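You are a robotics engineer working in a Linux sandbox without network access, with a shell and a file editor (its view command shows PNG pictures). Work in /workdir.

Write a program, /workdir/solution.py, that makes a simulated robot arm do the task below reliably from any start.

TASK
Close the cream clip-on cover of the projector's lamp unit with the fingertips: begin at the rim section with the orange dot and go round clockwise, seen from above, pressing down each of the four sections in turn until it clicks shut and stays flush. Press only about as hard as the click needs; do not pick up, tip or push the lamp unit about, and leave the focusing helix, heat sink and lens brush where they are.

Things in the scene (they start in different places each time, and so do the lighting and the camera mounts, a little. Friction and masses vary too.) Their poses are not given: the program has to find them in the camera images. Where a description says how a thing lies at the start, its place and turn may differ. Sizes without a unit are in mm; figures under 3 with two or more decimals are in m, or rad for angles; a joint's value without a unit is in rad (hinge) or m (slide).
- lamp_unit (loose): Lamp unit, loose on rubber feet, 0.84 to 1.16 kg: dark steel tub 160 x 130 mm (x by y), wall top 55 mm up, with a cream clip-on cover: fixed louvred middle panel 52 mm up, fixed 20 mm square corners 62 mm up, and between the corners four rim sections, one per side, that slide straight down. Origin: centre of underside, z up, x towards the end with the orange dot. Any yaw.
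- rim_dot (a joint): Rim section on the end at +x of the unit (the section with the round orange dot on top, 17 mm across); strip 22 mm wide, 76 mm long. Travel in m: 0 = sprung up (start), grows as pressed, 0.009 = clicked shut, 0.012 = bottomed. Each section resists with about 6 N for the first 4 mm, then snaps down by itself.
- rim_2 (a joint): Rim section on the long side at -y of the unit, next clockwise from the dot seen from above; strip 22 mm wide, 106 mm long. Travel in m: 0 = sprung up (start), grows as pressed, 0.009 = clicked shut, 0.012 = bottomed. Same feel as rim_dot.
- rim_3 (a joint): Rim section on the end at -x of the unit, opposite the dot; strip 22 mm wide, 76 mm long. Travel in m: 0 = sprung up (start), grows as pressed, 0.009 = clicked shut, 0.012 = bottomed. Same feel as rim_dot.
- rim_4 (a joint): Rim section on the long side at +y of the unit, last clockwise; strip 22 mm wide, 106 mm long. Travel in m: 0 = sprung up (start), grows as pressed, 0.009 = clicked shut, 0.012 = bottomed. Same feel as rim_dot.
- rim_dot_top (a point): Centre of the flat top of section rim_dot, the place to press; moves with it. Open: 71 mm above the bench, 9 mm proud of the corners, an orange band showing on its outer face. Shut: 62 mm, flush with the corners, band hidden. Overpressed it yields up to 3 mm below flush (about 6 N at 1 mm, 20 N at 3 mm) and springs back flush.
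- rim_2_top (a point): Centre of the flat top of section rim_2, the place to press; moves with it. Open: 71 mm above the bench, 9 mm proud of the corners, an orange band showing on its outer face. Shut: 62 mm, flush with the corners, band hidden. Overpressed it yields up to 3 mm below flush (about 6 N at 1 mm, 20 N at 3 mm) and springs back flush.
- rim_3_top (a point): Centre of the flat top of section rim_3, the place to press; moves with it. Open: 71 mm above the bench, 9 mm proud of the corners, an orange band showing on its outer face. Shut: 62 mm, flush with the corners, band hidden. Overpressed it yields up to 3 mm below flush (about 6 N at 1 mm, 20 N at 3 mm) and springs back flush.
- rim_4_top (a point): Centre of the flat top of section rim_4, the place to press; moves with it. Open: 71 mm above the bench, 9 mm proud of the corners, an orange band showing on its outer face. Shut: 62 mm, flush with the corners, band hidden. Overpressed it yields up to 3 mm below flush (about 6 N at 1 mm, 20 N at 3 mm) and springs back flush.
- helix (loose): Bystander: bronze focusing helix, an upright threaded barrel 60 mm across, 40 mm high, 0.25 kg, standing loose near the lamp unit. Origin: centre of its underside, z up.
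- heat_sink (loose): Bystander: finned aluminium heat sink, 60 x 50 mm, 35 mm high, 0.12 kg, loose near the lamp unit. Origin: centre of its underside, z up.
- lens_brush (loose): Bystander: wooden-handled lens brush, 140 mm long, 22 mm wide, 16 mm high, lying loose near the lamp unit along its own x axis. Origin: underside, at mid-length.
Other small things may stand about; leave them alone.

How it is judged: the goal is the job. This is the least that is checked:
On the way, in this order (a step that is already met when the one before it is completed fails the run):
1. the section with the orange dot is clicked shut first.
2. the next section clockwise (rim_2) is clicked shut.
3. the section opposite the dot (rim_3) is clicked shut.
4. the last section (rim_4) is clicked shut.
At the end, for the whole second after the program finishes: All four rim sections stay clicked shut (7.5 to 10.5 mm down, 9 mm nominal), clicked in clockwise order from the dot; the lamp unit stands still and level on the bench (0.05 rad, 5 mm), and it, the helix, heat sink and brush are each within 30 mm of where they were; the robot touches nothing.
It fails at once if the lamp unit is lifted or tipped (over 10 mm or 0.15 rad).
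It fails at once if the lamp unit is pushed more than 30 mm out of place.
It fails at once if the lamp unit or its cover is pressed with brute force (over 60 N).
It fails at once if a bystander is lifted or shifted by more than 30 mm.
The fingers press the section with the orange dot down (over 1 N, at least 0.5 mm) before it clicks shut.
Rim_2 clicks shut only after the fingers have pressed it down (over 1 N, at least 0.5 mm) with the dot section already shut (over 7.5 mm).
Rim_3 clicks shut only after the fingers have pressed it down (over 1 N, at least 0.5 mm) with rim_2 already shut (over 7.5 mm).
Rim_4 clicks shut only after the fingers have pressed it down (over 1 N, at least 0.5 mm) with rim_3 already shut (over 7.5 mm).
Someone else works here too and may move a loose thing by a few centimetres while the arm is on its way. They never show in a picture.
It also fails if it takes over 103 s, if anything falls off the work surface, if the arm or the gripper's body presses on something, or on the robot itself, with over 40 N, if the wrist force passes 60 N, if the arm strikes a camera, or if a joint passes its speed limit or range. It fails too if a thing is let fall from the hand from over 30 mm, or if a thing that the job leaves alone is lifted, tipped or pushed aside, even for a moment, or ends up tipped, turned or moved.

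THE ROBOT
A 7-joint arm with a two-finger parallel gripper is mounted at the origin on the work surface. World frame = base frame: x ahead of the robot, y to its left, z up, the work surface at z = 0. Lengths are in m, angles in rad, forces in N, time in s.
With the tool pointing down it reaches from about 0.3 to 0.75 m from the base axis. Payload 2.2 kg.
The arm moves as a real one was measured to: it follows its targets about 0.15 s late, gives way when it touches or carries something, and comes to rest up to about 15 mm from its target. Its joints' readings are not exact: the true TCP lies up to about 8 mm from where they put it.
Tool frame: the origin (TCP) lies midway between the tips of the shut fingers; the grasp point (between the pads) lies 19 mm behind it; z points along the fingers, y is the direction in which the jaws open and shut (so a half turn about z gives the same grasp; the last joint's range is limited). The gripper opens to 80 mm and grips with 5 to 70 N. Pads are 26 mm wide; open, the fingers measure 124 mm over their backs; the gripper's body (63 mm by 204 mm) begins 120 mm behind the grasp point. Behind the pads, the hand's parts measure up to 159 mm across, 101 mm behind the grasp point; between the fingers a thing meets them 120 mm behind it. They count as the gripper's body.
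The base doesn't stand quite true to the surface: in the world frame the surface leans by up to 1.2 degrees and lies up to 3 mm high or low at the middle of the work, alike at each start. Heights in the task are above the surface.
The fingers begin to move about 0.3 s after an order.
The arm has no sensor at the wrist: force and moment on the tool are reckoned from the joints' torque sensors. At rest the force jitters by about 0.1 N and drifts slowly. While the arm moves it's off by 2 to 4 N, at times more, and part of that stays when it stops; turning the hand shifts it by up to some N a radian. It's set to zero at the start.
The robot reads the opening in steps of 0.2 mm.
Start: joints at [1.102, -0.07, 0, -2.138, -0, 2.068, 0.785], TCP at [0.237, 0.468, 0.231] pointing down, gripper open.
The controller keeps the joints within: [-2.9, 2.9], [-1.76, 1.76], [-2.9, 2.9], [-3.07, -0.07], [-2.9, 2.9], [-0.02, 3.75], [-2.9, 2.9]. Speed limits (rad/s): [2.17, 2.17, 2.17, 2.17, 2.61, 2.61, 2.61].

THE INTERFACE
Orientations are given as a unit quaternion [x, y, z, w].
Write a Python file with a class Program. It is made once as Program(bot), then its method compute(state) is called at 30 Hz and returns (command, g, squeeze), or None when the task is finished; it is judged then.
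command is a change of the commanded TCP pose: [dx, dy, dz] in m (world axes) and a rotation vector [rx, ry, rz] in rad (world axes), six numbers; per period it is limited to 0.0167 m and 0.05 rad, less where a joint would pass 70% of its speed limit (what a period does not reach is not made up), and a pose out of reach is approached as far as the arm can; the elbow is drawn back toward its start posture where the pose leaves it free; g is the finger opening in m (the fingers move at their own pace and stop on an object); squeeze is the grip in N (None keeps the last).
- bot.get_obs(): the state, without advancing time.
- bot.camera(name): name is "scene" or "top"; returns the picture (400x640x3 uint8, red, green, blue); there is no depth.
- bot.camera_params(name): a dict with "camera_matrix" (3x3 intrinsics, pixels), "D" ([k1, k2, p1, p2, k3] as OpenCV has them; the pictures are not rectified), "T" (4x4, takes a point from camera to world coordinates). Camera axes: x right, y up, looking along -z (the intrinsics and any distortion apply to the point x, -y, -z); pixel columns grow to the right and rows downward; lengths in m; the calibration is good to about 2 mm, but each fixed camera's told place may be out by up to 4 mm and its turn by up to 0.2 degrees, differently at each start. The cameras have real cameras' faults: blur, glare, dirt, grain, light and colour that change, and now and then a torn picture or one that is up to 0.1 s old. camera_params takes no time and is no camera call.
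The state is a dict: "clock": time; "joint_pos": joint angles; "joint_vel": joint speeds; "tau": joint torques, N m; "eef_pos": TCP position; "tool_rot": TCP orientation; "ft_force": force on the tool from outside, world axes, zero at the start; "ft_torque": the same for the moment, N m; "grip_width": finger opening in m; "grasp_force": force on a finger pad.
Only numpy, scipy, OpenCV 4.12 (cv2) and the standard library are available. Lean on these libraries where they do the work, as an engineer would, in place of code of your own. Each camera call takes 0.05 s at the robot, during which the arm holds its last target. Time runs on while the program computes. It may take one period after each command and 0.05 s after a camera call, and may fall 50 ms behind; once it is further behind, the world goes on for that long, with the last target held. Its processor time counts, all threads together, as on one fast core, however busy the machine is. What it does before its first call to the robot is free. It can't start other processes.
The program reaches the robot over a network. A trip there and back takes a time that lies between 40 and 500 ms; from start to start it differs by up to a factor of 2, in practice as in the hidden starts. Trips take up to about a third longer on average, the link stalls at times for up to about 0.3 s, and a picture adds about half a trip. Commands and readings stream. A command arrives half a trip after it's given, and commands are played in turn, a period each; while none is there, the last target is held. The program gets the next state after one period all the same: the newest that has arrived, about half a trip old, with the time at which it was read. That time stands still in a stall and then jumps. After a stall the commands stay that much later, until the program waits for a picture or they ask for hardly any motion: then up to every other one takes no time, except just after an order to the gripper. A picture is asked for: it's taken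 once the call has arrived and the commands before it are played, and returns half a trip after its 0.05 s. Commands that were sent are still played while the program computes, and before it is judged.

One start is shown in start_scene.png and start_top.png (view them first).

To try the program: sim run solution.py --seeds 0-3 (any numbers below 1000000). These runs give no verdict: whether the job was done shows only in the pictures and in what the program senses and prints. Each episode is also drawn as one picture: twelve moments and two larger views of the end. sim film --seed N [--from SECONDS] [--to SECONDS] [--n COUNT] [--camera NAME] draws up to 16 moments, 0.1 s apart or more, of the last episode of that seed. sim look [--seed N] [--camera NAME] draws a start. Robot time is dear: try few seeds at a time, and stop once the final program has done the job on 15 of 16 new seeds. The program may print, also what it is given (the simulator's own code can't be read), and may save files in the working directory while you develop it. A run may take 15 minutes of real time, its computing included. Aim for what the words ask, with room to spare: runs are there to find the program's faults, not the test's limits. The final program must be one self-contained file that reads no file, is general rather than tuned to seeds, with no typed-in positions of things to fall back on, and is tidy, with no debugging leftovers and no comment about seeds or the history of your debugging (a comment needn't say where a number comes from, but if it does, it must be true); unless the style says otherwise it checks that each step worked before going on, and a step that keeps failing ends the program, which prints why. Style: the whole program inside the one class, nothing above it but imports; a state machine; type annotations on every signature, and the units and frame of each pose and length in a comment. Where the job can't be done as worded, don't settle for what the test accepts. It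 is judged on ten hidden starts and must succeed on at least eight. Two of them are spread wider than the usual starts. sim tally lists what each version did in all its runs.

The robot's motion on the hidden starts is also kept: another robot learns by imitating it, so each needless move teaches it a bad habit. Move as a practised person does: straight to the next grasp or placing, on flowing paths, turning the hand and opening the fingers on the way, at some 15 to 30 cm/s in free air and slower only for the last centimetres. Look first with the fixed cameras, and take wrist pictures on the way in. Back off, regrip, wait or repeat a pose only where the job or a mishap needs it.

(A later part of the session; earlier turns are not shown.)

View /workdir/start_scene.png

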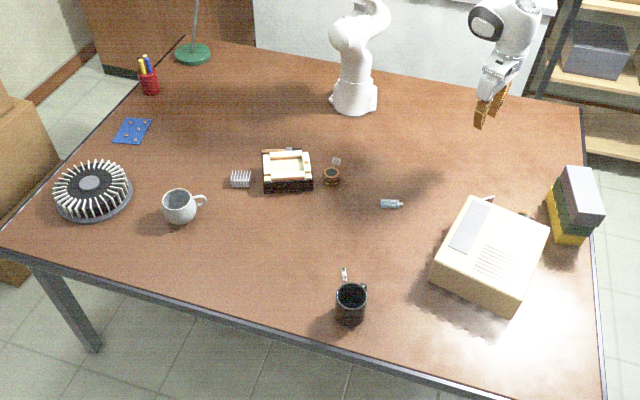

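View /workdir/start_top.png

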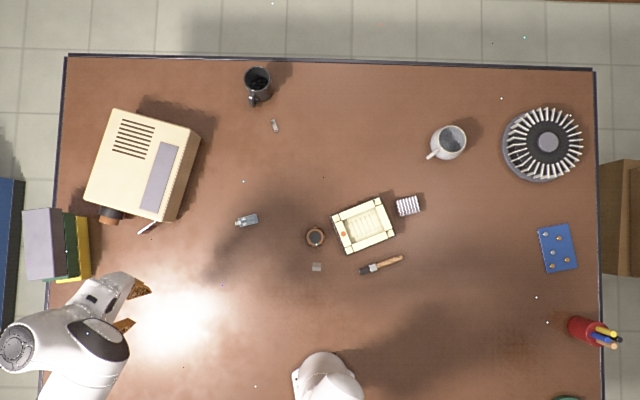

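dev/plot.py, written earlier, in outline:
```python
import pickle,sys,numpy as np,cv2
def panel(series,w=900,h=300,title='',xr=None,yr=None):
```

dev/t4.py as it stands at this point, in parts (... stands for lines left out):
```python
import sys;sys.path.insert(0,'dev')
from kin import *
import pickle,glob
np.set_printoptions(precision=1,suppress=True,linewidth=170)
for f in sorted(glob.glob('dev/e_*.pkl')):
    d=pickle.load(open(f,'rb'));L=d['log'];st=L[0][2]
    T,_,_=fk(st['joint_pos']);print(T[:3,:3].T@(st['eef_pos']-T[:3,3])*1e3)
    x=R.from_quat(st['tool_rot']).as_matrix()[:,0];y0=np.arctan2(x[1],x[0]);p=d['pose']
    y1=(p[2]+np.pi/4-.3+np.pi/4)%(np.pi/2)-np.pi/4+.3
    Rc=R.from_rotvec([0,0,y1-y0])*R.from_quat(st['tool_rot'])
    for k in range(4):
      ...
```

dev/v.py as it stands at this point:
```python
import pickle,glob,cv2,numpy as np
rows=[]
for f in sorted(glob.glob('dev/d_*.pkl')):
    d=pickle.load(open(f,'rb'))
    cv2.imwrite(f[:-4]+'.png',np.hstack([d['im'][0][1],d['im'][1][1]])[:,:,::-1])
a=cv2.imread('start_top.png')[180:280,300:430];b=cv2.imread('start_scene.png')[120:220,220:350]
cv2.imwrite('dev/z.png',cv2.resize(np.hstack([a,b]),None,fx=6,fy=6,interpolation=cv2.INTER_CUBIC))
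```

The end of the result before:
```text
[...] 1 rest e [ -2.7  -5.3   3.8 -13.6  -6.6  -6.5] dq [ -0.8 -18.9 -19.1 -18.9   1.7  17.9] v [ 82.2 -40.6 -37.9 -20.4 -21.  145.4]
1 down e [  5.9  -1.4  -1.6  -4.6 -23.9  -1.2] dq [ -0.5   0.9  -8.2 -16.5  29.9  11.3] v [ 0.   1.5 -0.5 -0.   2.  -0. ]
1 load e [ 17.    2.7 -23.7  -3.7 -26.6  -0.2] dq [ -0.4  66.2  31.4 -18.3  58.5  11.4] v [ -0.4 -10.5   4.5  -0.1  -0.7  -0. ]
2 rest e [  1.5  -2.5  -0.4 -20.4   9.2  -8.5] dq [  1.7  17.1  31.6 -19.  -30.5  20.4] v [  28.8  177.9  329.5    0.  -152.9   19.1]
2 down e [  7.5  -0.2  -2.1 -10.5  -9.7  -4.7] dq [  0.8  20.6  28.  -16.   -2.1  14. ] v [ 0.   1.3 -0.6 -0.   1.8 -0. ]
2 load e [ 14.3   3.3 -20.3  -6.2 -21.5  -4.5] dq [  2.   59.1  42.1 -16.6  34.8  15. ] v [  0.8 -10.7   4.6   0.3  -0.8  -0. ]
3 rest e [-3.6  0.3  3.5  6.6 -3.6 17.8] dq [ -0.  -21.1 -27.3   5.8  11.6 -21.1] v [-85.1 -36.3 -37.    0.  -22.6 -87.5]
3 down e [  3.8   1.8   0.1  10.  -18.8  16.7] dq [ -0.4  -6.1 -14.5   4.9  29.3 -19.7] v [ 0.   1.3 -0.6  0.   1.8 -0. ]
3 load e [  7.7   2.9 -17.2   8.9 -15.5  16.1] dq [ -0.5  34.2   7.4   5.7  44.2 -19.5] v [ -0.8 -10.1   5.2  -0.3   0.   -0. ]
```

```bash
cd /workdir; cat > solution.py <<'E'
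from collections import deque
from collections.abc import Callable
from typing import Any

import cv2
import numpy as np
from scipy.interpolate import BPoly
from scipy.optimize import least_squares
from scipy.spatial.transform import Rotation


class Program:
    """Clicks the lamp unit's four rim sections shut, clockwise from the orange dot.

    States:
      locate   find the unit and its dot with both cameras
      move     play a planned path, then enter the state that it leads to
      confirm  look again from over the unit, since someone may have moved it
      press    push one section down with the shut fingertips until its click is felt
      inspect  check in a picture that all four sections are shut
      done     finished, or given up

    Lengths are in m, angles in rad, forces in N and times in s. The world frame is the robot's
    base frame. The unit frame has its origin in the middle of the unit's underside, z up and
    x towards the dot. A "pose" is the unit's [x, y, yaw] in the world frame.
    """

    PERIOD = 1 / 30  # s
    UP = np.array([0.0, 0.0, 1.0])  # world frame

    # The lamp unit (m, unit frame). Sections are listed in the order of pressing.
    SECTION_NAMES = ("rim_dot", "rim_2", "rim_3", "rim_4")
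    SECTION_CENTRES = np.array([[0.064, 0.0], [0.0, -0.049], [-0.064, 0.0], [0.0, 0.049]])
    SECTION_HALVES = np.array([[0.011, 0.038], [0.053, 0.011], [0.011, 0.038], [0.053, 0.011]])
    CORNER_CENTRES = np.array([[0.065, 0.05], [0.065, -0.05], [-0.065, -0.05], [-0.065, 0.05]])
    CORNER_HALF = np.array([0.01, 0.01])
    TUB_HALF = np.array([0.08, 0.065])
    PANEL_HALF = np.array([0.055, 0.04])
    WALL_Z, BAND_Z, SHUT_Z, OPEN_Z = 0.055, 0.063, 0.062, 0.071
    DOT_RADIUS = 0.0085

    # Surfaces of the drawn model, and their rough brightness for the coarse search.
    BENCH, TUB, PANEL, SIDE_X, SIDE_Y, TOP, BAND, DOT = range(8)
    SHADES = np.array([0.45, 0.1, 0.85, 0.75, 0.75, 1.0, 0.45, 1.0], np.float32)

    # Search (m, world frame).
    REACH_CENTRE = np.array([0.53, 0.0])  # middle of the arm's reach in front of it
    REACH_HALF = np.array([0.27, 0.45])
    NEARBY_HALF = np.array([0.09, 0.09])  # window round a known pose
    CELL = 0.004  # grid of the bird's-eye picture
    TEMPLATE_HALF = 0.136
    YAW_STEP = np.radians(7.5)
    MIN_MATCH = 0.5  # share of the model's edges that a sighting must show
    MIN_SUPPORT = 0.3  # the same, for a second camera that backs a sighting up
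    MIN_DOT_CONTRAST = 15.0  # grey levels
    CAMERA_WEIGHTS = {"top": 0.7, "scene": 0.3}  # the slanting view is the more sensitive to errors

    # Boxes round the hand: (half x, half y, z) of their two ends (m, tool frame).
    HAND_BOXES = (
        ((0.014, 0.005, 0.0), (0.016, 0.036, -0.06)),
        ((0.016, 0.036, -0.06), (0.02, 0.045, -0.14)),
        ((0.036, 0.105, -0.135), (0.036, 0.105, -0.21)),
        ((0.06, 0.06, -0.2), (0.06, 0.06, -0.45)),
    )

    # Free motion (heights: m, world frame).
    SPEED = 0.27  # m/s
    ACCELERATION = 0.7  # m/s^2
    HOVER_Z = 0.11  # fingertips during the second look
    CLEAR_Z = 0.17  # fingertips when they have to leave the unit in view
    FIRST_MARGIN = 0.017  # m, slow stretch over a section while its height is only nominal
    MARGIN = 0.008  # m, the same once a section has been touched
    RADIAL_LEAD = 0.006  # m, joint friction holds a descending tip this far towards the base
    SWING_LEAD = 0.002  # m, and this far behind a swing about the base
    AIM_TOLERANCE = 0.005  # m, a larger aiming error is corrected at the next press
    SQUEEZE = 10.0  # N

    # Pressing. The arm is a spring of about 0.9 N/mm, so the target's depth sets the force.
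    PRESS_SPEED = 0.018  # m/s
    CREEP_SPEED = 0.005  # m/s
    CLICK_DEPTH = 0.015  # m below the section's top: the target that makes it snap
    MAX_DEPTH = 0.026  # m below the section's top
    TOUCH_FORCE = 4.0  # N
    MAX_FORCE = 15.0  # N
    CLICK_TRAVEL = (0.0075, 0.0135)  # m from the first touch to rest on the shut section
    PATIENCE = 1.5  # s at MAX_DEPTH, longer than the link's delay
    MAX_FAILURES = 4  # of one step

    def __init__(self, bot: Any) -> None:
        self.bot = bot
        self.cameras = {name: bot.camera_params(name) for name in self.CAMERA_WEIGHTS}
        self.handlers: dict[str, Callable[[dict], None]] = {
            "locate": self._locate,
            "move": self._move,
            "confirm": self._confirm,
            "press": self._press,
            "inspect": self._inspect,
        }
        self.state = "locate"
        self.after_move = "done"
        self.failures = 0

        start = bot.get_obs()
        tool_x = Rotation.from_quat(start["tool_rot"]).apply([1.0, 0.0, 0.0])
        # Commanded TCP [x, y, z, yaw] (m, rad, world frame); the tool always points down.
        self.target = np.append(start["eef_pos"], np.arctan2(tool_x[1], tool_x[0]))
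        self.path: deque[np.ndarray] = deque()  # targets to come, one a period
        self.trim = np.zeros(2)  # learnt aiming correction (m, world x and y)
        self.swing = 0.0  # sense of the last swing about the base: +1 is anticlockwise

        self.pose = np.zeros(3)  # the unit; set by locate
        self.scene_bias = np.zeros(3)  # self.pose minus the pose as the scene camera sees it
        self.shut = np.zeros(4, bool)
        self.felt_top: float | None = None  # TCP height on the last open section (m, world frame)

        # The press in progress.
        self.trace: list[tuple[float, float, float]] = []  # time, TCP height, upward force
        self.touch_z: float | None = None  # TCP height at first touch (m, world frame)
        self.free_force = 0.0  # force reading just before the touch
        self.waited = 0.0  # time spent at MAX_DEPTH

    def compute(self, state: dict) -> tuple[np.ndarray, float, float] | None:
        before = self.target.copy()
        self.handlers[self.state](state)
        if self.state == "done":
            return None
        dx, dy, dz, turn = self.target - before
        return np.array([dx, dy, dz, 0.0, 0.0, turn]), 0.0, self.SQUEEZE

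    # ------------------------------------------------------------------ states

    def _locate(self, state: dict) -> None:
        pictures = {name: self.bot.camera(name) for name in self.cameras}
        poses = self._sight_unit(pictures)
        if not poses:
            self._count_failure("the lamp unit is not to be seen")
            return
        contrast = sum(self._dot_contrast(name, pictures[name], poses[name]) for name in poses)
        if abs(contrast) < self.MIN_DOT_CONTRAST:
            self._count_failure("the orange dot is not to be seen")
            return
        weights = [self.CAMERA_WEIGHTS[name] for name in poses]
        self.pose = np.average(list(poses.values()), axis=0, weights=weights)
        self.scene_bias = self.pose - poses.get("scene", self.pose)
        if contrast < 0:
            self.pose[2] += np.pi
        self.failures = 0

        # Facing the scene camera, the hand's body hides least of the unit.
        to_camera = self.cameras["scene"]["T"][:2, 3] - self.pose[:2]
        yaw = self._hand_yaw(np.arctan2(to_camera[1], to_camera[0]))
        self._plan(np.append(self._aim(), [self.HOVER_Z, yaw]), "confirm", drop=0.09)

    def _move(self, state: dict) -> None:
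        self.target = self.path.popleft()
        if not self.path:
            self.state = self.after_move

    def _confirm(self, state: dict) -> None:
        if self._look_again() is None:
            self._back_off("the lamp unit is lost from view", "confirm")
        elif self.bot.get_obs()["grip_width"] > 0.01:
            self._count_failure("the fingers have not shut")
        else:
            self._go_on()

    def _press(self, state: dict) -> None:
        name = self.SECTION_NAMES[self._section()]
        aim_error = self._press_point() - state["eef_pos"][:2]
        # Readings come late: the first ones are still of the way here.
        arrived = np.linalg.norm(aim_error) < 0.03
        if arrived and (not self.trace or state["clock"] > self.trace[-1][0]):
            self.trace.append((state["clock"], state["eef_pos"][2], state["ft_force"][2]))
            if self.touch_z is None:
                self._feel_for_touch()

        if self.touch_z is not None:
            _, height, force = self.trace[-1]
            travel = self.touch_z - height
            if self.CLICK_TRAVEL[0] < travel < self.CLICK_TRAVEL[1] and self._rests_on_stop():
                print(f"{name} clicked shut")
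                self.shut[self._section()] = True
                self.felt_top = self.touch_z
                self.failures = 0
                self._learn_aim(aim_error)
                self._go_on(rise=0.05)
                return
            if travel > self.CLICK_TRAVEL[1] or force - self.free_force > self.MAX_FORCE:
                self._learn_aim(aim_error)
                self._back_off(f"{name} did not give way as an open section does", "inspect")
                return

        depth = self._expected_top() - self.target[2]
        if depth < self.MAX_DEPTH:
            speed = self.PRESS_SPEED if depth < self.CLICK_DEPTH else self.CREEP_SPEED
            self.target[2] -= speed * self.PERIOD
            return
        self.waited += self.PERIOD
        if self.waited > self.PATIENCE:
            self._learn_aim(aim_error)
            self._back_off(f"no click was felt at {name}", "inspect")

    def _inspect(self, state: dict) -> None:
        evidence = self._look_again()
        if evidence is None:
            self._count_failure("the lamp unit is lost from view")
            return
        # Only clear evidence overrules what the fingers felt.
        self.shut = np.where(np.abs(evidence) > 1.0, evidence > 0, self.shut)
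        if self.shut.all():
            print("all four sections are shut")
            self.state = "done"
        else:
            self._go_on()

    # ------------------------------------------------------------------ transitions

    def _go_on(self, rise: float = 0.0) -> None:
        """Heads for the next open section, or clear of the unit when none is left."""
        if self.shut.all():
            self._plan(self._above(self.CLEAR_Z), "inspect")
            return
        self.trace, self.touch_z, self.waited = [], None, 0.0
        height = self._expected_top() + (self.FIRST_MARGIN if self.felt_top is None else self.MARGIN)
        goal = np.append(self._aim(), [height, self._hand_yaw(self.target[3])])
        drop = max(self.target[2] - height, 0.025) if rise else self.target[2] - height
        self._plan(goal, "press", rise, drop, self.PRESS_SPEED)

    def _back_off(self, reason: str, then: str) -> None:
        """Lifts the hand for a clear look after a mishap."""
        self._count_failure(reason)
        self._plan(self._above(self.CLEAR_Z), "done" if self.state == "done" else then)

    def _count_failure(self, reason: str) -> None:
        self.failures += 1
        if self.failures < self.MAX_FAILURES:
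            print(f"trying again: {reason}")
        else:
            print(f"giving up: {reason}")
            self.state = "done"

    # ------------------------------------------------------------------ motion

    def _section(self) -> int:
        """The first section that is still open."""
        return int(np.argmin(self.shut))

    def _press_point(self) -> np.ndarray:
        """Middle of the section to press (m, world x and y)."""
        return self._to_world(self.pose, np.append(self.SECTION_CENTRES[self._section()], 0.0))[:2]

    def _expected_top(self) -> float:
        """Best knowledge of the TCP's height on the open section (m, world frame)."""
        return next(z for z in (self.touch_z, self.felt_top, self.OPEN_Z) if z is not None)

    def _aim(self) -> np.ndarray:
        """Target (m, world x and y) that brings the lagging tip down on the press point."""
        point = self._press_point()
        radial = point / np.linalg.norm(point)
        tangent = np.array([-radial[1], radial[0]])
        way = (point - self.target[:2]) @ tangent
        if abs(way) > 3 * self.SWING_LEAD:
            self.swing = np.sign(way)
        return point + self.RADIAL_LEAD * radial + self.SWING_LEAD * self.swing * tangent + self.trim

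    def _learn_aim(self, error: np.ndarray) -> None:
        """Keeps the part of an aiming error (m, world x and y) that exceeds the tolerance."""
        size = np.linalg.norm(error)
        if size > self.AIM_TOLERANCE:
            self.trim += error * (1 - self.AIM_TOLERANCE / size)

    def _hand_yaw(self, near: float) -> float:
        """Tool yaw (world frame) that lays the tips' edge diagonally across all four strips."""
        return near + self._wrap(self.pose[2] + np.pi / 4 - near, np.pi / 2)

    def _above(self, height: float) -> np.ndarray:
        """The present target, raised to height (m, world frame), without the descent's lead."""
        place = self.target[:2] * (1 - self.RADIAL_LEAD / np.linalg.norm(self.target[:2]))
        return np.append(place, [height, self.target[3]])

    def _plan(
        self, goal: np.ndarray, then: str, rise: float = 0.0, drop: float = 0.0, end_speed: float = 0.0
    ) -> None:
        """Starts a Bezier path to goal [x, y, z, yaw] (world frame).

        rise and drop (m) are the lengths of its upright handles at the start and at the end.
        """
        lift = np.append(self.UP, 0.0)
        handles = np.array([self.target, self.target + rise * lift, goal + drop * lift, goal])
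        points = BPoly(handles[:, None], [0, 1])(np.linspace(0, 1, 200))
        way = np.append(0, np.cumsum(np.linalg.norm(np.diff(points[:, :3], axis=0), axis=1) + 1e-9))
        speed_up = 2 * self.ACCELERATION * way
        slow_down = 2 * self.ACCELERATION * (way[-1] - way) + end_speed**2
        speed = np.minimum(np.sqrt(np.minimum(speed_up, slow_down)), self.SPEED)
        time = np.append(0, np.cumsum(2 * np.diff(way) / (speed[1:] + speed[:-1])))
        ticks = np.linspace(0, time[-1], int(np.ceil(time[-1] / self.PERIOD)) + 1)[1:]
        self.path = deque(np.column_stack([np.interp(ticks, time, axis) for axis in points.T]))
        self.state, self.after_move = "move", then

    # ------------------------------------------------------------------ touch

    def _sink_speed(self) -> float:
        """Downward speed of the tip (m/s) over the last 0.1 s or so."""
        now, height, _ = self.trace[-1]
        for time, earlier, _ in reversed(self.trace):
            if now - time > 0.09:
                return (earlier - height) / (now - time)
        return np.inf

    def _feel_for_touch(self) -> None:
        """Notes the first touch: the tip slows while the force rises over its value just above."""
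        _, height, force = np.array(self.trace).T
        free = (height > height[-1] + 0.003) & (height < height[-1] + 0.012)
        if not free.any():
            return
        base = np.median(force[free])
        if force[-1] - base > self.TOUCH_FORCE and self._sink_speed() < 0.7 * self.PRESS_SPEED:
            last_free = np.flatnonzero(force - base < self.TOUCH_FORCE / 2)[-1]
            self.touch_z, self.free_force = float(height[last_free + 1]), float(base)

    def _rests_on_stop(self) -> bool:
        """Whether the tip has stopped against something, as it does on a shut section."""
        pushing = self.trace[-1][2] - self.free_force > self.TOUCH_FORCE / 2
        return pushing and self._sink_speed() < 0.7 * self.PRESS_SPEED

    # ------------------------------------------------------------------ vision

    def _sight_unit(self, pictures: dict[str, np.ndarray]) -> dict[str, np.ndarray]:
        """The unit's pose, but for a half turn, from each camera that sees it."""
        yaws = np.arange(0, np.pi, self.YAW_STEP)
        clear = {name: np.ones(picture.shape[:2], np.float32) for name, picture in pictures.items()}
        sightings = {
            name: self._search(name, picture, clear[name], self.REACH_CENTRE, self.REACH_HALF, yaws)
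            for name, picture in pictures.items()
        }
        best, match = max(sightings.values(), key=lambda sighting: sighting[1])
        if match < self.MIN_MATCH:
            return {}
        poses = {}
        for name, (pose, match) in sightings.items():
            pose = np.append(pose[:2], best[2] + self._wrap(pose[2] - best[2], np.pi))
            if match > self.MIN_SUPPORT and np.all(np.abs(pose - best) < [0.03, 0.03, 0.3]):
                poses[name] = self._refine(self._misfit(name, pictures[name], clear[name], pose), pose)
        return poses

    def _look_again(self) -> np.ndarray | None:
        """Updates the pose from a scene picture with the hand in it.

        Returns each section's evidence of being shut, or None if the unit is not found.
        """
        picture = self.bot.camera("scene")
        clear = self._clear_of_hand("scene", picture, self.bot.get_obs())
        known = self.pose - self.scene_bias
        yaws = known[2] + self.YAW_STEP * np.arange(-5, 6)
        pose, match = self._search("scene", picture, clear, known[:2], self.NEARBY_HALF, yaws)
        if match < self.MIN_MATCH:
            return None
        misfit = self._misfit("scene", picture, clear, pose)
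        pose = self._refine(misfit, pose)
        if np.any(np.abs(pose - known) > [0.003, 0.003, 0.04]):  # else the unhindered look stands
            self.pose = pose + self.scene_bias
        return self._shut_evidence(misfit, pose)

    def _search(
        self, camera: str, picture: np.ndarray, clear: np.ndarray,
        centre: np.ndarray, half: np.ndarray, yaws: np.ndarray,
    ) -> tuple[np.ndarray, float]:
        """Matches the model's edges within centre +- half (m, world x and y) in a bird's-eye view.

        Returns the best pose and the share of the unhidden edges that were found.
        """
        places, pixels = self._birds_eye(camera, centre, half + self.TEMPLATE_HALF)
        visible = cv2.remap(clear, pixels, None, cv2.INTER_LINEAR)
        green = cv2.remap(picture[..., 1].astype(np.float32), pixels, None, cv2.INTER_LINEAR)
        edges = self._edges(green, 5.0) * visible[..., None]
        _, patch = self._birds_eye(camera, centre, np.full(2, self.TEMPLATE_HALF))
        size = len(patch)
        candidates = []
        for yaw in yaws:
            pose = np.append(centre, yaw)
            window = self._window(camera, pose)
            drawing = self._draw(camera, pose, self.shut, window) @ self.SHADES
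            drawing = cv2.remap(
                drawing, patch - np.float32(window[:2]), None, cv2.INTER_LINEAR, None, cv2.BORDER_REPLICATE
            )
            template = self._edges(drawing, 0.1)
            _, peak, _, (col, row) = cv2.minMaxLoc(cv2.matchTemplate(edges, template, cv2.TM_CCORR))
            weight = np.linalg.norm(template, axis=2)
            unhidden = max((weight * visible[row:row + size, col:col + size]).sum(), 0.3 * weight.sum())
            pose = np.append(places[row + size // 2, col + size // 2], yaw)
            candidates.append((peak / weight.sum(), pose, float(peak / unhidden)))
        return max(candidates, key=lambda candidate: candidate[0])[1:]

    def _misfit(
        self, camera: str, picture: np.ndarray, clear: np.ndarray, near: np.ndarray
    ) -> Callable[[np.ndarray, np.ndarray], np.ndarray]:
        """Makes the function (pose, shut) -> drawn minus seen colours, for poses close to near.

        The surfaces' colours and a slope of the lighting are fitted anew in each call.
        """
        window = x, y, width, height = self._window(camera, near)
        middle = (x + (width - 1) / 2, y + (height - 1) / 2)
        cover = self._draw(camera, near, self.shut, window)[..., self.PANEL:].sum(axis=2) > 0.5
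        used = cv2.dilate(cover.astype(np.uint8), cv2.getStructuringElement(cv2.MORPH_ELLIPSE, (11, 11))) > 0
        used &= cv2.getRectSubPix(clear, (width, height), middle) > 0.5
        seen = cv2.getRectSubPix(picture, (width, height), middle)[used].astype(float)
        seen /= seen.std(axis=0).mean() + 1.0
        slope = np.argwhere(used) / [height, width] - 0.5

        def misfit(pose: np.ndarray, shut: np.ndarray) -> np.ndarray:
            shares = self._draw(camera, pose, shut, window)[used]
            on_bench, on_cover = shares[:, :self.TUB], shares[:, self.PANEL:].sum(axis=1, keepdims=True)
            basis = np.hstack([shares, on_bench * slope, on_cover * slope])
            colours = np.linalg.solve(basis.T @ basis + 1e-3 * np.eye(basis.shape[1]), basis.T @ seen)
            return (basis @ colours - seen).ravel()

        return misfit

    def _refine(self, misfit: Callable[[np.ndarray, np.ndarray], np.ndarray], pose: np.ndarray) -> np.ndarray:
        """Fits the pose to a fraction of a pixel."""
        steps = np.array([0.001, 0.001, 0.015])  # m, m, rad: wide enough to span the drawing's grain

        def residuals(change: np.ndarray) -> np.ndarray:
            return misfit(pose + change * steps, self.shut)

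        def jacobian(change: np.ndarray) -> np.ndarray:
            return np.column_stack([(residuals(change + d) - residuals(change - d)) / 2 for d in np.eye(3)])

        fit = least_squares(residuals, np.zeros(3), jacobian, loss="soft_l1", f_scale=0.5, max_nfev=8, ftol=1e-3)
        return pose + fit.x * steps

    def _shut_evidence(self, misfit: Callable[[np.ndarray, np.ndarray], np.ndarray], pose: np.ndarray) -> np.ndarray:
        """For each section, how much better it fits shut than open; beyond +-1 is clear."""
        evidence = np.zeros(4)
        for section in range(4):
            this = np.arange(4) == section
            as_open, as_shut = misfit(pose, self.shut & ~this), misfit(pose, self.shut | this)
            evidence[section] = 2 * (as_open @ as_open - as_shut @ as_shut) / (np.sum((as_open - as_shut) ** 2) + 10)
        return evidence

    def _dot_contrast(self, camera: str, picture: np.ndarray, pose: np.ndarray) -> float:
        """How much more orange the middle of the +x section is than that of the -x section."""
        spots = np.array([[self.SECTION_CENTRES[0, 0], y, self.OPEN_Z] for y in (0.0, -0.022, 0.022)])
        contrast = 0.0
        for end in (1, -1):
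            pixels = self._project(camera, self._to_world(pose, spots * [end, 1, 1]))
            colours = np.array([cv2.getRectSubPix(picture, (3, 3), tuple(p)).mean(axis=(0, 1)) for p in pixels])
            orange = colours @ [1.0, -0.5, -0.5]
            contrast += end * (orange[0] - orange[1:].mean())
        return contrast

    def _clear_of_hand(self, camera: str, picture: np.ndarray, state: dict) -> np.ndarray:
        """1 in the pixels that the hand cannot hide, else 0."""
        clear = np.ones(picture.shape[:2], np.float32)
        tool = Rotation.from_quat(state["tool_rot"])
        for box in self.HAND_BOXES:
            corners = [(i * x, j * y, z) for x, y, z in box for i in (-1, 1) for j in (-1, 1)]
            pixels = self._project(camera, tool.apply(corners) + state["eef_pos"])
            cv2.fillConvexPoly(clear, cv2.convexHull(np.round(pixels).astype(np.int32)), 0.0)
        return cv2.erode(clear, cv2.getStructuringElement(cv2.MORPH_ELLIPSE, (9, 9)))

    def _faces(self, camera: str, pose: np.ndarray, shut: np.ndarray) -> list[tuple[int, np.ndarray]]:
        """The model's faces that look at the camera, far ones first: (surface, corners in the unit frame)."""
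        eye = Rotation.from_rotvec(-pose[2] * self.UP).apply(self.cameras[camera]["T"][:3, 3] - [*pose[:2], 0.0])[:2]
        faces = []

        def add_top(centre: np.ndarray, half: np.ndarray, z: float, surface: int) -> None:
            (x0, y0), (x1, y1) = centre - half, centre + half
            faces.append((surface, np.array([(x0, y0, z), (x1, y0, z), (x1, y1, z), (x0, y1, z)])))

        def add_sides(centre: np.ndarray, half: np.ndarray, z0: float, z1: float, surfaces: tuple[int, int]) -> None:
            (x0, y0), (x1, y1) = centre - half, centre + half
            x, y = centre + half * np.sign(eye - centre)
            if not x0 < eye[0] < x1:
                faces.append((surfaces[0], np.array([(x, y0, z0), (x, y1, z0), (x, y1, z1), (x, y0, z1)])))
            if not y0 < eye[1] < y1:
                faces.append((surfaces[1], np.array([(x0, y, z0), (x1, y, z0), (x1, y, z1), (x0, y, z1)])))

        add_sides(np.zeros(2), self.TUB_HALF, 0.0, self.WALL_Z, (self.TUB, self.TUB))
        add_top(np.zeros(2), self.TUB_HALF, self.WALL_Z, self.TUB)
        add_top(np.zeros(2), self.PANEL_HALF, self.WALL_Z, self.PANEL)
        tops = np.where(shut, self.SHUT_Z, self.OPEN_Z)
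        blocks = [(centre, self.CORNER_HALF, self.SHUT_Z) for centre in self.CORNER_CENTRES]
        blocks += zip(self.SECTION_CENTRES, self.SECTION_HALVES, tops)
        for centre, half, top in sorted(blocks, key=lambda block: -np.abs(block[0] - eye).sum()):
            add_sides(centre, half, self.WALL_Z, top, (self.SIDE_X, self.SIDE_Y))
            if top > self.BAND_Z:
                add_sides(centre, half, self.WALL_Z, self.BAND_Z, (self.BAND, self.BAND))
            add_top(centre, half, top, self.TOP)
        angles = np.linspace(0, 2 * np.pi, 12, endpoint=False)
        ring = self.DOT_RADIUS * np.column_stack([np.cos(angles), np.sin(angles), np.zeros(12)])
        faces.append((self.DOT, ring + [*self.SECTION_CENTRES[0], tops[0]]))
        return faces

    def _draw(self, camera: str, pose: np.ndarray, shut: np.ndarray, window: tuple[int, int, int, int]) -> np.ndarray:
        """Each surface's share in each pixel of the window (rows x columns x surfaces)."""
        x, y, width, height = window
        fine, bits = 4, 4  # oversampling, and fractional bits of the corners
        surfaces, polygons = zip(*self._faces(camera, pose, shut))
        pixels = self._project(camera, self._to_world(pose, np.vstack(polygons)))
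        pixels = np.round(((pixels - [x, y] + 0.5) * fine - 0.5) * 2**bits).astype(np.int32)
        labels = np.full((height * fine, width * fine), self.BENCH, np.uint8)
        for surface, corners in zip(surfaces, np.split(pixels, np.cumsum([len(p) for p in polygons]))):
            cv2.fillConvexPoly(labels, corners, surface, cv2.LINE_8, bits)
        shares = [
            cv2.resize(cv2.compare(labels, surface, cv2.CMP_EQ), (width, height), interpolation=cv2.INTER_AREA)
            for surface in range(len(self.SHADES))
        ]
        return cv2.GaussianBlur(cv2.merge(shares).astype(np.float32) / 255, (0, 0), 0.6)

    def _window(self, camera: str, pose: np.ndarray) -> tuple[int, int, int, int]:
        """Pixel rectangle (x, y, width, height) round the unit, with a border."""
        corners = [(*(self.TUB_HALF * [i, j]), z) for i in (-1, 1) for j in (-1, 1) for z in (0.0, self.OPEN_Z)]
        pixels = self._project(camera, self._to_world(pose, np.array(corners)))
        x, y, width, height = cv2.boundingRect(pixels.astype(np.float32))
        return x - 8, y - 8, width + 16, height + 16

    def _birds_eye(self, camera: str, centre: np.ndarray, half: np.ndarray) -> tuple[np.ndarray, np.ndarray]:
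        """A level grid at the cover's height: its places (m, world x and y) and their pixels."""
        rows, cols = np.round(half / self.CELL).astype(int)
        places = centre + self.CELL * np.dstack(np.mgrid[-rows:rows + 1, -cols:cols + 1])
        level = np.full(places.shape[:2], (self.SHUT_Z + self.OPEN_Z) / 2)
        return places, self._project(camera, np.dstack([places, level])).astype(np.float32)

    def _project(self, camera: str, points: np.ndarray) -> np.ndarray:
        """Pixels (column, row) of points (m, world frame)."""
        params = self.cameras[camera]
        local = (points.reshape(-1, 3) - params["T"][:3, 3]) @ params["T"][:3, :3] * [1, -1, -1]
        pixels, _ = cv2.projectPoints(local, np.zeros(3), np.zeros(3), params["camera_matrix"], params["D"])
        return pixels.reshape(*points.shape[:-1], 2)

    @staticmethod
    def _edges(grey: np.ndarray, softness: float) -> np.ndarray:
        """Gradient directions; gradients weaker than softness count for less."""
        grey = cv2.GaussianBlur(grey, (0, 0), 0.8)
        gradient = np.dstack([cv2.Sobel(grey, cv2.CV_32F, 1, 0), cv2.Sobel(grey, cv2.CV_32F, 0, 1)]) / 8
        return gradient / np.sqrt((gradient**2).sum(axis=2, keepdims=True) + softness**2)

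    @staticmethod
    def _to_world(pose: np.ndarray, points: np.ndarray) -> np.ndarray:
        """Takes points (m) from the unit frame to the world frame."""
        return Rotation.from_rotvec([0.0, 0.0, pose[2]]).apply(points) + [pose[0], pose[1], 0.0]

    @staticmethod
    def _wrap(angle: float, period: float) -> float:
        """The angle, reduced to within half a period of zero."""
        return (angle + period / 2) % period - period / 2
E
cat > dev/t5.py <<'E'
import sys;sys.path.insert(0,'.')
from solution import *
import pickle,glob,time
cv2.setNumThreads(1)
np.set_printoptions(precision=2,suppress=True,linewidth=170)
class Bot:
    def __init__(s,p,st):s.p=p;s.st=st;s.im={}
    def camera_params(s,c):return s.p[c]
    def get_obs(s):return s.st
    def camera(s,c):return s.im[c]
if __name__=='__main__':
  for f in sorted(glob.glob('dev/e_*.pkl')):
    d=pickle.load(open(f,'rb'));b=Bot(d['p'],d['log'][0][2]);P=Program(b)
    b.im={c:i for c,i,_ in d['pics'][:2]};t=time.time();P._locate(b.st);print(P.pose*1e3,P.scene_bias*1e3,time.time()-t,len(P.path))
    p0=P.pose.copy();n=0
    sc=[x for x in d['pics'][2:] if x[0]=='scene']
    S=P._search;R_=P._refine
    def s2(*a):
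        r=S(*a);P.m=r[1];return r
    def r2(*a):
        r=R_(*a);P.r=r;return r
    P._search=s2;P._refine=r2
    for (c,im,st),n in zip(sc,[0,1,1,2,2,3,3,4,4]):
      for k in(n,max(n-1,0) if n else 1):
        b.im[c]=im;b.st=st;P.pose=p0+[.03,-.02,.2];P.shut=np.arange(4)<k;t=time.time();e=P._look_again()
        print(n,k,'match %.2f'%P.m,(P.r+P.scene_bias-p0)*1e3,e,'%.2f'%(time.time()-t))
  d=pickle.load(open(sorted(glob.glob('dev/d_*.pkl'))[0],'rb'));P=Program(Bot(d['p'],d['st']))
  for sd in range(24):
    o=[]
    for c in('top','scene'):
        im=cv2.imread(f'dev/look/{c}_{sd}.png')[:,:,::-1].copy();cl=np.ones(im.shape[:2],'f4')
        p,m=P._search(c,im,cl,P.REACH_CENTRE,P.REACH_HALF,np.arange(0,np.pi,P.YAW_STEP))
        mf=P._misfit(c,im,cl,p);q=P._refine(mf,p);q2=P._refine(mf,q+[.003,-.003,.05])
        o+=['%.2f'%m,(q-p)*1e3,(q2-q)*1e3,'dot %.0f'%P._dot_contrast(c,im,q)]
    print(sd,*o,P._shut_evidence(mf,q))
E
OMP_NUM_THREADS=1 python3 dev/t5.py
```

```text
[ 619.87  -43.93 2571.49] [ 8.19  0.36 -3.59] 0.6478016376495361 80
0 0 match 0.80 [0.22 0.13 1.64] [-1.35 -2.18 -2.26 -1.82] 0.23
0 1 match 0.79 [ 0.22  0.18 -0.88] [-1.29 -2.04 -1.73 -1.72] 0.19
1 1 match 0.80 [ 0.09 -0.12  5.29] [ 1.62 -1.99 -1.94 -1.91] 0.16
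1 0 match 0.79 [ 0.29 -0.36  3.28] [ 1.6  -2.22 -1.89 -1.89] 0.19
1 1 match 0.76 [0.44 0.27 0.43] [ 0.13 -1.21 -2.22 -2.2 ] 0.16
1 0 match 0.75 [ 0.15 -0.07  3.73] [ 0.04 -1.16 -2.21 -2.16] 0.22
2 2 match 0.74 [ 0.23 -0.27  1.22] [ 0.    2.83 -1.81 -2.15] 0.19
2 1 match 0.72 [ 0.87  0.32 -2.89] [ 0.    2.79 -2.19 -2.66] 0.15
2 2 match 0.76 [0.78 0.11 7.2 ] [ 1.37  1.69 -1.33 -0.  ] 0.16
2 1 match 0.73 [0.59 0.16 2.39] [ 1.22  1.73 -1.77 -0.07] 0.16
3 3 match 0.79 [-0.11  0.4  -1.87] [1.54 1.89 0.95 0.  ] 0.19
3 2 match 0.78 [-0.72 -0.09 -2.06] [1.74 1.86 0.79 0.  ] 0.17
3 3 match 0.77 [ 0.04 -0.16  6.37] [ 1.82  1.76  1.99 -1.39] 0.17
3 2 match 0.75 [ 0.14 -0.42  1.6 ] [ 1.04  1.14  2.   -1.4 ] 0.19
4 4 match 0.77 [ 0.42  0.2  -0.29] [1.52 1.78 1.85 1.74] 0.18
4 3 match 0.75 [ 0.11 -0.06  0.78] [1.68 1.78 1.84 1.97] 0.20
4 4 match 0.78 [ 0.07 -0.08 -0.67] [1.73 2.02 1.82 2.26] 0.19
4 3 match 0.72 [0.99 1.04 2.1 ] [1.52 0.13 1.75 1.59] 0.20
[ 638.07  205.7  4355.83] [-2.45  3.35 -6.16] 0.5975227355957031 71
0 0 match 0.74 [-0.12 -0.65  3.24] [-0.37 -1.44 -3.2  -2.2 ] 0.19
0 1 match 0.75 [-0.04 -0.69  4.7 ] [-0.4  -1.46 -3.1  -2.09] 0.19
1 1 match 0.74 [ 0.25 -0.64  3.29] [ 0.25 -1.61 -2.89 -1.88] 0.22
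1 0 match 0.72 [ 0.17 -0.51  3.9 ] [ 0.15 -1.7  -3.02 -2.04] 0.20
1 1 match 0.73 [-0.23 -0.47 -2.59] [ 2.27 -1.88 -2.11 -1.53] 0.21
1 0 match 0.72 [0.25 0.07 1.91] [ 2.   -2.28 -2.66 -2.  ] 0.22
2 2 match 0.71 [ 0.52 -0.61 -3.12] [ 2.37  1.93 -2.12 -1.21] 0.22
2 1 match 0.69 [ 0.85 -0.69 -3.68] [ 2.21  1.79 -2.39 -2.33] 0.21
2 2 match 0.72 [  0.37  -0.   -10.27] [ 1.9   2.33 -1.25 -1.76] 0.18
2 1 match 0.73 [  0.42  -0.05 -13.44] [ 1.91  2.28 -1.75 -2.36] 0.21
3 3 match 0.72 [ -0.03   0.49 -15.65] [ 1.79  0.   -0.32 -1.72] 0.21
3 2 match 0.72 [ -0.36   0.51 -10.81] [ 1.83  0.   -0.42 -1.91] 0.22
3 3 match 0.75 [-0.55 -0.29 -0.91] [ 1.6   2.04  1.52 -1.79] 0.22
3 2 match 0.75 [-0.16  0.49 -5.78] [ 1.62  1.65  0.94 -2.07] 0.19
4 4 match 0.75 [-0.05 -0.6   2.26] [1.29 1.87 1.31 2.13] 0.20
4 3 match 0.74 [ 0.03 -0.63  4.39] [0.19 0.81 0.7  2.09] 0.18
4 4 match 0.75 [ 0.1  -0.14 -1.18] [2.19 2.18 1.21 1.68] 0.20
4 3 match 0.74 [ 1.17 -0.62  0.89] [1.86 0.73 0.8  1.07] 0.22
0 0.75 [  1.44   0.14 -47.98] [ 0.04  0.04 -0.56] dot 79 0.83 [  1.59  -0.25 -42.79] [0.11 0.02 1.23] dot 89 [-1.88 -2.12 -2.24 -1.83]
1 0.74 [ 3.11  0.28 44.69] [-0.05 -0.03  1.3 ] dot -66 0.74 [  0.35  -0.86 -62.42] [0.32 0.   3.25] dot -59 [-1.61 -2.68 -3.03 -1.05]
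2 0.80 [ 2.41  1.72 25.21] [ 0.11 -0.03  4.61] dot 80 0.79 [  0.96   0.79 -63.95] [0.02 0.02 0.16] dot 78 [-2.54 -1.37 -1.4  -1.65]
3 0.80 [-0.39  0.41 28.09] [0.33 0.06 6.04] dot 78 0.80 [ -3.08  -2.6  -46.64] [-0.04  0.1   0.51] dot 87 [-1.89 -1.99 -1.64 -1.98]
4 0.75 [-0.55 -0.01 46.59] [ 0.01 -0.04  1.44] dot -75 0.73 [  1.45  -2.11 -34.62] [0.22 0.15 0.11] dot -56 [-2.33 -2.67 -0.06 -1.73]
5 0.69 [ 0.95  0.99 49.76] [ 0.01 -0.03 -1.65] dot 39 0.79 [ 1.32  0.95 36.84] [-0.03 -0.08 -0.91] dot 95 [-1.56 -2.4  -2.25 -1.59]
6 0.77 [  1.22   0.92 -47.48] [ 0.03 -0.02  0.32] dot -81 0.81 [-0.74 -0.62 -4.19] [ 0.14 -0.08 -1.4 ] dot -52 [-2.28 -2.53 -1.85 -1.52]
7 0.78 [ 2.84 -0.96 -0.63] [ 0.53  0.35 -2.56] dot -71 0.74 [ -0.11   2.24 -67.74] [ 0.08 -0.12  4.83] dot -72 [-3.19 -1.84 -0.12 -2.65]
8 0.76 [-0.55  0.14 -6.32] [ 0.08  0.02 -1.32] dot 84 0.79 [-1.87  0.19 37.59] [-0.27  0.05  4.69] dot 84 [-1.21 -2.79 -2.67 -0.77]
9 0.63 [ -0.15   0.53 -67.02] [-0.01  0.   -0.16] dot -27 0.80 [-0.93  1.39 60.73] [ 0.02 -0.   -0.92] dot -91 [-1.49 -2.39 -1.96 -1.51]
10 0.80 [-0.2   1.29 19.77] [-0.03  0.   -0.67] dot 81 0.75 [-0.4  -3.05 63.58] [ 0.61  0.25 -1.65] dot 63 [-1.81 -1.6  -2.   -2.51]
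11 0.46 [-2.32 -0.07 45.75] [-0.31 -0.03  1.36] dot -0 0.81 [ 0.05  0.88 29.8 ] [-0.03 -0.37  7.71] dot -45 [-2.24 -2.35 -0.9  -1.69]
12 0.81 [ 2.27 -0.82 -6.01] [-0.07 -0.02  1.05] dot 74 0.77 [  0.19  -0.05 -15.38] [ 0.09  0.01 -2.96] dot 95 [-2.31 -0.99 -0.96 -1.97]
13 0.74 [  0.94  -1.61 -48.41] [-0.   -0.2   0.51] dot 73 0.76 [-0.97  1.69 -4.04] [ 0.26 -0.02 -1.14] dot 82 [-1.39 -2.74 -1.29 -0.92]
14 0.77 [ 2.06  1.21 13.47] [-0.01 -0.01  0.07] dot -49 0.86 [ 0.36  0.49 37.37] [ 0.01 -0.03 -0.11] dot -87 [-2.1  -2.34 -1.19 -1.73]
15 0.80 [ 2.64  1.24 26.59] [-0.07 -0.06  0.53] dot -72 0.78 [ 1.09  2.34 55.31] [-0.02 -0.06 -0.76] dot -73 [-2.84 -2.24 -0.68 -1.86]
16 0.81 [ 0.23  1.02 15.61] [-0.03  0.04 -0.47] dot -67 0.77 [ 1.23 -0.38 44.4 ] [-0.    0.09  3.48] dot -60 [-2.9  -2.34 -0.59 -1.58]
17 0.77 [ 1.82  2.06 -6.53] [-0.01 -0.12  0.46] dot 74 0.78 [-1.6  -1.7  61.95] [-0.02 -0.   -1.5 ] dot 92 [-1.71 -2.45 -1.7  -1.59]
18 0.70 [ 0.66  1.55 27.46] [-0.07 -0.14 -5.18] dot -61 0.72 [ -1.22   1.91 -53.  ] [-0.11  0.12 -3.15] dot -37 [-3.19 -1.73 -0.19 -2.05]
19 0.76 [  2.28  -2.74 -42.94] [ 0.16 -0.07 -1.7 ] dot -79 0.81 [ -0.77   2.7  -15.37] [-0.06 -0.12  1.55] dot -91 [-2.46 -1.79 -0.47 -1.84]
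20 0.71 [-0.2  -0.47 50.64] [-0.38 -0.17  3.06] dot 84 0.80 [ -0.37   2.05 -28.82] [-0.06 -0.13  0.01] dot 51 [-2.31 -2.06 -1.42 -2.11]
21 0.74 [ 0.98  1.37 46.36] [ 0.26 -0.04  0.03] dot 76 0.72 [ -1.51  -1.15 -31.38] [ 0.03 -0.01 -0.02] dot 48 [-2.87 -1.24 -1.76 -2.15]
22 0.79 [  0.2    1.28 -31.28] [-0.01  0.01 -0.52] dot 84 0.83 [ -1.21   0.2  -39.55] [-0.02 -0.04  1.13] dot 59 [-2.36 -0.8  -1.07 -0.85]
23 0.69 [ 0.98  1.37 56.52] [ 0.6  -0.11  6.81] dot -63 0.79 [  1.99   0.04 -62.7 ] [-0.05 -0.12  3.31] dot -83 [-2.43 -2.78 -0.98 -1.15]
```

```bash
cd /workdir; cat > dev/wrap.py <<'E'

import pickle as _pk, os as _os, time as _t
_Base=Program
class _Spy:
    def __init__(s,b): s.b=b; s.pics=[]
    def __getattr__(s,n): return getattr(s.b,n)
    def camera(s,c):
        im=s.b.camera(c); s.pics.append((c,im,s.b.get_obs())); return im
class Program(_Base):
    def __init__(s,bot):
        super().__init__(_Spy(bot)); s.log=[]
    def _refine(s,m,p):
        r=super()._refine(m,p); s.last=r; return r
    def _look_again(s):
        p=s.pose.copy(); e=super()._look_again()
        print('  look t=%.1f'%s.bot.get_obs()['clock'],'shift',((s.last+s.scene_bias-p)*1e3).round(1),'ev',None if e is None else e.round(1)); return e
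    def _learn_aim(s,e):
        F=np.array(s.trace)
        print('  t=%.1f aimerr'%F[-1,0] if len(F) else 'no trace',(e*1e3).round(1),'touch %.1f travel %.1f peak %.1f'%(s.touch_z*1e3,(s.touch_z-F[-1,1])*1e3,F[:,2].max()-s.free_force) if s.touch_z else None)
        super()._learn_aim(e)
    def compute(s,st):
        m=s.state; k=int(s.shut.sum()); r=super().compute(st)
        if m=='locate': print('  pose',s.pose.round(3),'bias',(s.scene_bias*1e3).round(1))
        s.log.append((m,k,s.target.copy(),st,s.pose.copy()))
        if r is None:
            n=len([f for f in _os.listdir('/workdir/dev') if f.startswith('r_')])
            fn='/workdir/dev/r_%03d_%d.pkl'%(n,_os.getpid()); print('  ',fn)
            _pk.dump(dict(log=s.log,pics=s.bot.pics,p=s.cameras,pose=s.pose),open(fn,'wb'))
        return r
E
cat > dev/go.sh <<'E'
cd /workdir; cat solution.py dev/wrap.py $2 > dev/logged.py; sim run dev/logged.py --seeds $1
E
cat > dev/plot2.py <<'E'
import sys;sys.path.insert(0,'dev')
from plot import *
rows=[]
for fn in sys.argv[1:]:
    L=pickle.load(open(fn,'rb'))['log'][1:]
    t=np.array([x[3]['clock'] for x in L]);z=np.array([x[3]['eef_pos'] for x in L])*1e3;c=np.array([x[2] for x in L])*1e3;F=np.array([x[3]['ft_force'] for x in L])
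    rows.append(np.hstack([panel([(t,c[:,2]),(t,z[:,2])],750,330,'cmd,z',yr=(45,125)),panel([(t,F[:,i]) for i in range(3)],750,330,'F'),panel([(c[:,0],c[:,1]),(z[:,0],z[:,1])],330,330,'xy',xr=(z[-1,0]-130,z[-1,0]+130),yr=(z[-1,1]-130,z[-1,1]+130))]))
cv2.imwrite('dev/z.png',np.vstack(rows))
E
bash dev/go.sh 2-5; python3 dev/plot2.py dev/r_*
```

View /workdir/dev/z.png

```text
seed 2: ran (22.23 s, 0.79 s of it while the program computed)
  peaks (forces smoothed over 0.04 s; joint_speed as a share of its limit): {'wrist_N': 11.82, 'joint_speed': 0.38}
  printed:
      pose [ 0.6   -0.163  0.051] bias [-0.1 -4.7 -3.6]
      look t=6.1 shift [-0.3  0.1  0.1] ev [-2.1 -2.1 -1.6 -1.2]
    rim_dot clicked shut
      t=9.0 aimerr [-0.4 -1.3] touch 74.9 travel 10.7 peak 7.6
    rim_2 clicked shut
      t=12.4 aimerr [-1.6 -1. ] touch 73.5 travel 10.4 peak 9.2
    rim_3 clicked shut
      t=15.7 aimerr [-2.3 -5.7] touch 73.1 travel 10.3 peak 9.7
    rim_4 clicked shut
      t=18.9 aimerr [-3.5 -5.2] touch 74.6 travel 10.7 peak 11.0
      look t=20.7 shift [-0.1  0.3 -4. ] ev [1.1 2.2 2.2 1.8]
    all four sections are shut
       /workdir/dev/r_003_6972.pkl
seed 3: ran (18.87 s, 0.78 s of it while the program computed)
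  peaks (forces smoothed over 0.04 s; joint_speed as a share of its limit): {'wrist_N': 8.93, 'joint_speed': 0.29}
  printed:
      pose [0.475 0.014 1.241] bias [-1.9 -1.2 -8.2]
      look t=4.2 shift [-0.3 -0.1  0.2] ev [-1.1 -2.  -1.8 -0.7]
    rim_dot clicked shut
      t=6.9 aimerr [-1.3  3.4] touch 75.7 travel 10.5 peak 10.5
    rim_2 clicked shut
      t=9.9 aimerr [1.3 2.5] touch 74.7 travel 10.4 peak 9.2
    rim_3 clicked shut
      t=12.9 aimerr [-1.  -1.7] touch 73.5 travel 10.5 peak 9.1
    rim_4 clicked shut
      t=15.8 aimerr [-0.7 -4.1] touch 74.2 travel 10.5 peak 8.7
      look t=17.4 shift [ 0.   0.  -0.2] ev [1.5 1.8 2.4 2.3]
    all four sections are shut
       /workdir/dev/r_000_6973.pkl
seed 4: ran (19.62 s, 0.8 s of it while the program computed)
  peaks (forces smoothed over 0.04 s; joint_speed as a share of its limit): {'wrist_N': 9.28, 'joint_speed': 0.27}
  printed:
      pose [5.040e-01 1.000e-03 3.601e+00] bias [ 0.6 -0.4 -6.4]
      look t=4.8 shift [ 0.6 -0.1 -1.7] ev [-1.8 -2.4 -1.5 -1.9]
    rim_dot clicked shut
      t=7.6 aimerr [-0.5  2.7] touch 74.0 travel 11.1 peak 10.4
    rim_2 clicked shut
      t=10.5 aimerr [ 1.2 -1.7] touch 75.3 travel 10.8 peak 9.9
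    rim_3 clicked shut
      t=13.6 aimerr [-3.7  3.5] touch 76.2 travel 10.7 peak 9.7
    rim_4 clicked shut
      t=16.7 aimerr [0.3 4.2] touch 74.6 travel 10.7 peak 9.7
      look t=18.2 shift [0. 0. 0.] ev [2.6 1.3 1.7 1.3]
    all four sections are shut
       /workdir/dev/r_001_6975.pkl
seed 5: ran (20.97 s, 0.82 s of it while the program computed)
  peaks (forces smoothed over 0.04 s; joint_speed as a share of its limit): {'wrist_N': 9.66, 'joint_speed': 0.37}
  printed:
      pose [0.565 0.128 1.092] bias [ 1.6  2.3 -8.9]
      look t=5.1 shift [ 0.2 -0.2  0.2] ev [-1.2 -1.8 -1.9 -1. ]
    rim_dot clicked shut
      t=7.8 aimerr [-0.6  1.1] touch 78.5 travel 10.4 peak 8.0
    rim_2 clicked shut
      t=11.2 aimerr [-0.3 -0.3] touch 77.6 travel 10.3 peak 7.6
    rim_3 clicked shut
      t=14.5 aimerr [-0.4 -1.3] touch 76.1 travel 10.2 peak 7.8
    rim_4 clicked shut
      t=17.6 aimerr [ 1.8 -5.6] touch 77.2 travel 10.7 peak 10.2
      look t=19.4 shift [0.  0.1 0.7] ev [1.9 2.3 1.9 1.9]
    all four sections are shut
       /workdir/dev/r_002_6974.pkl
seed 2 drawn, picture: /workdir/pics/film_8_2.png
seed 3 drawn, picture: /workdir/pics/film_8_3.png
seed 4 drawn, picture: /workdir/pics/film_8_4.png
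seed 5 drawn, picture: /workdir/pics/film_8_5.png
4 run
```

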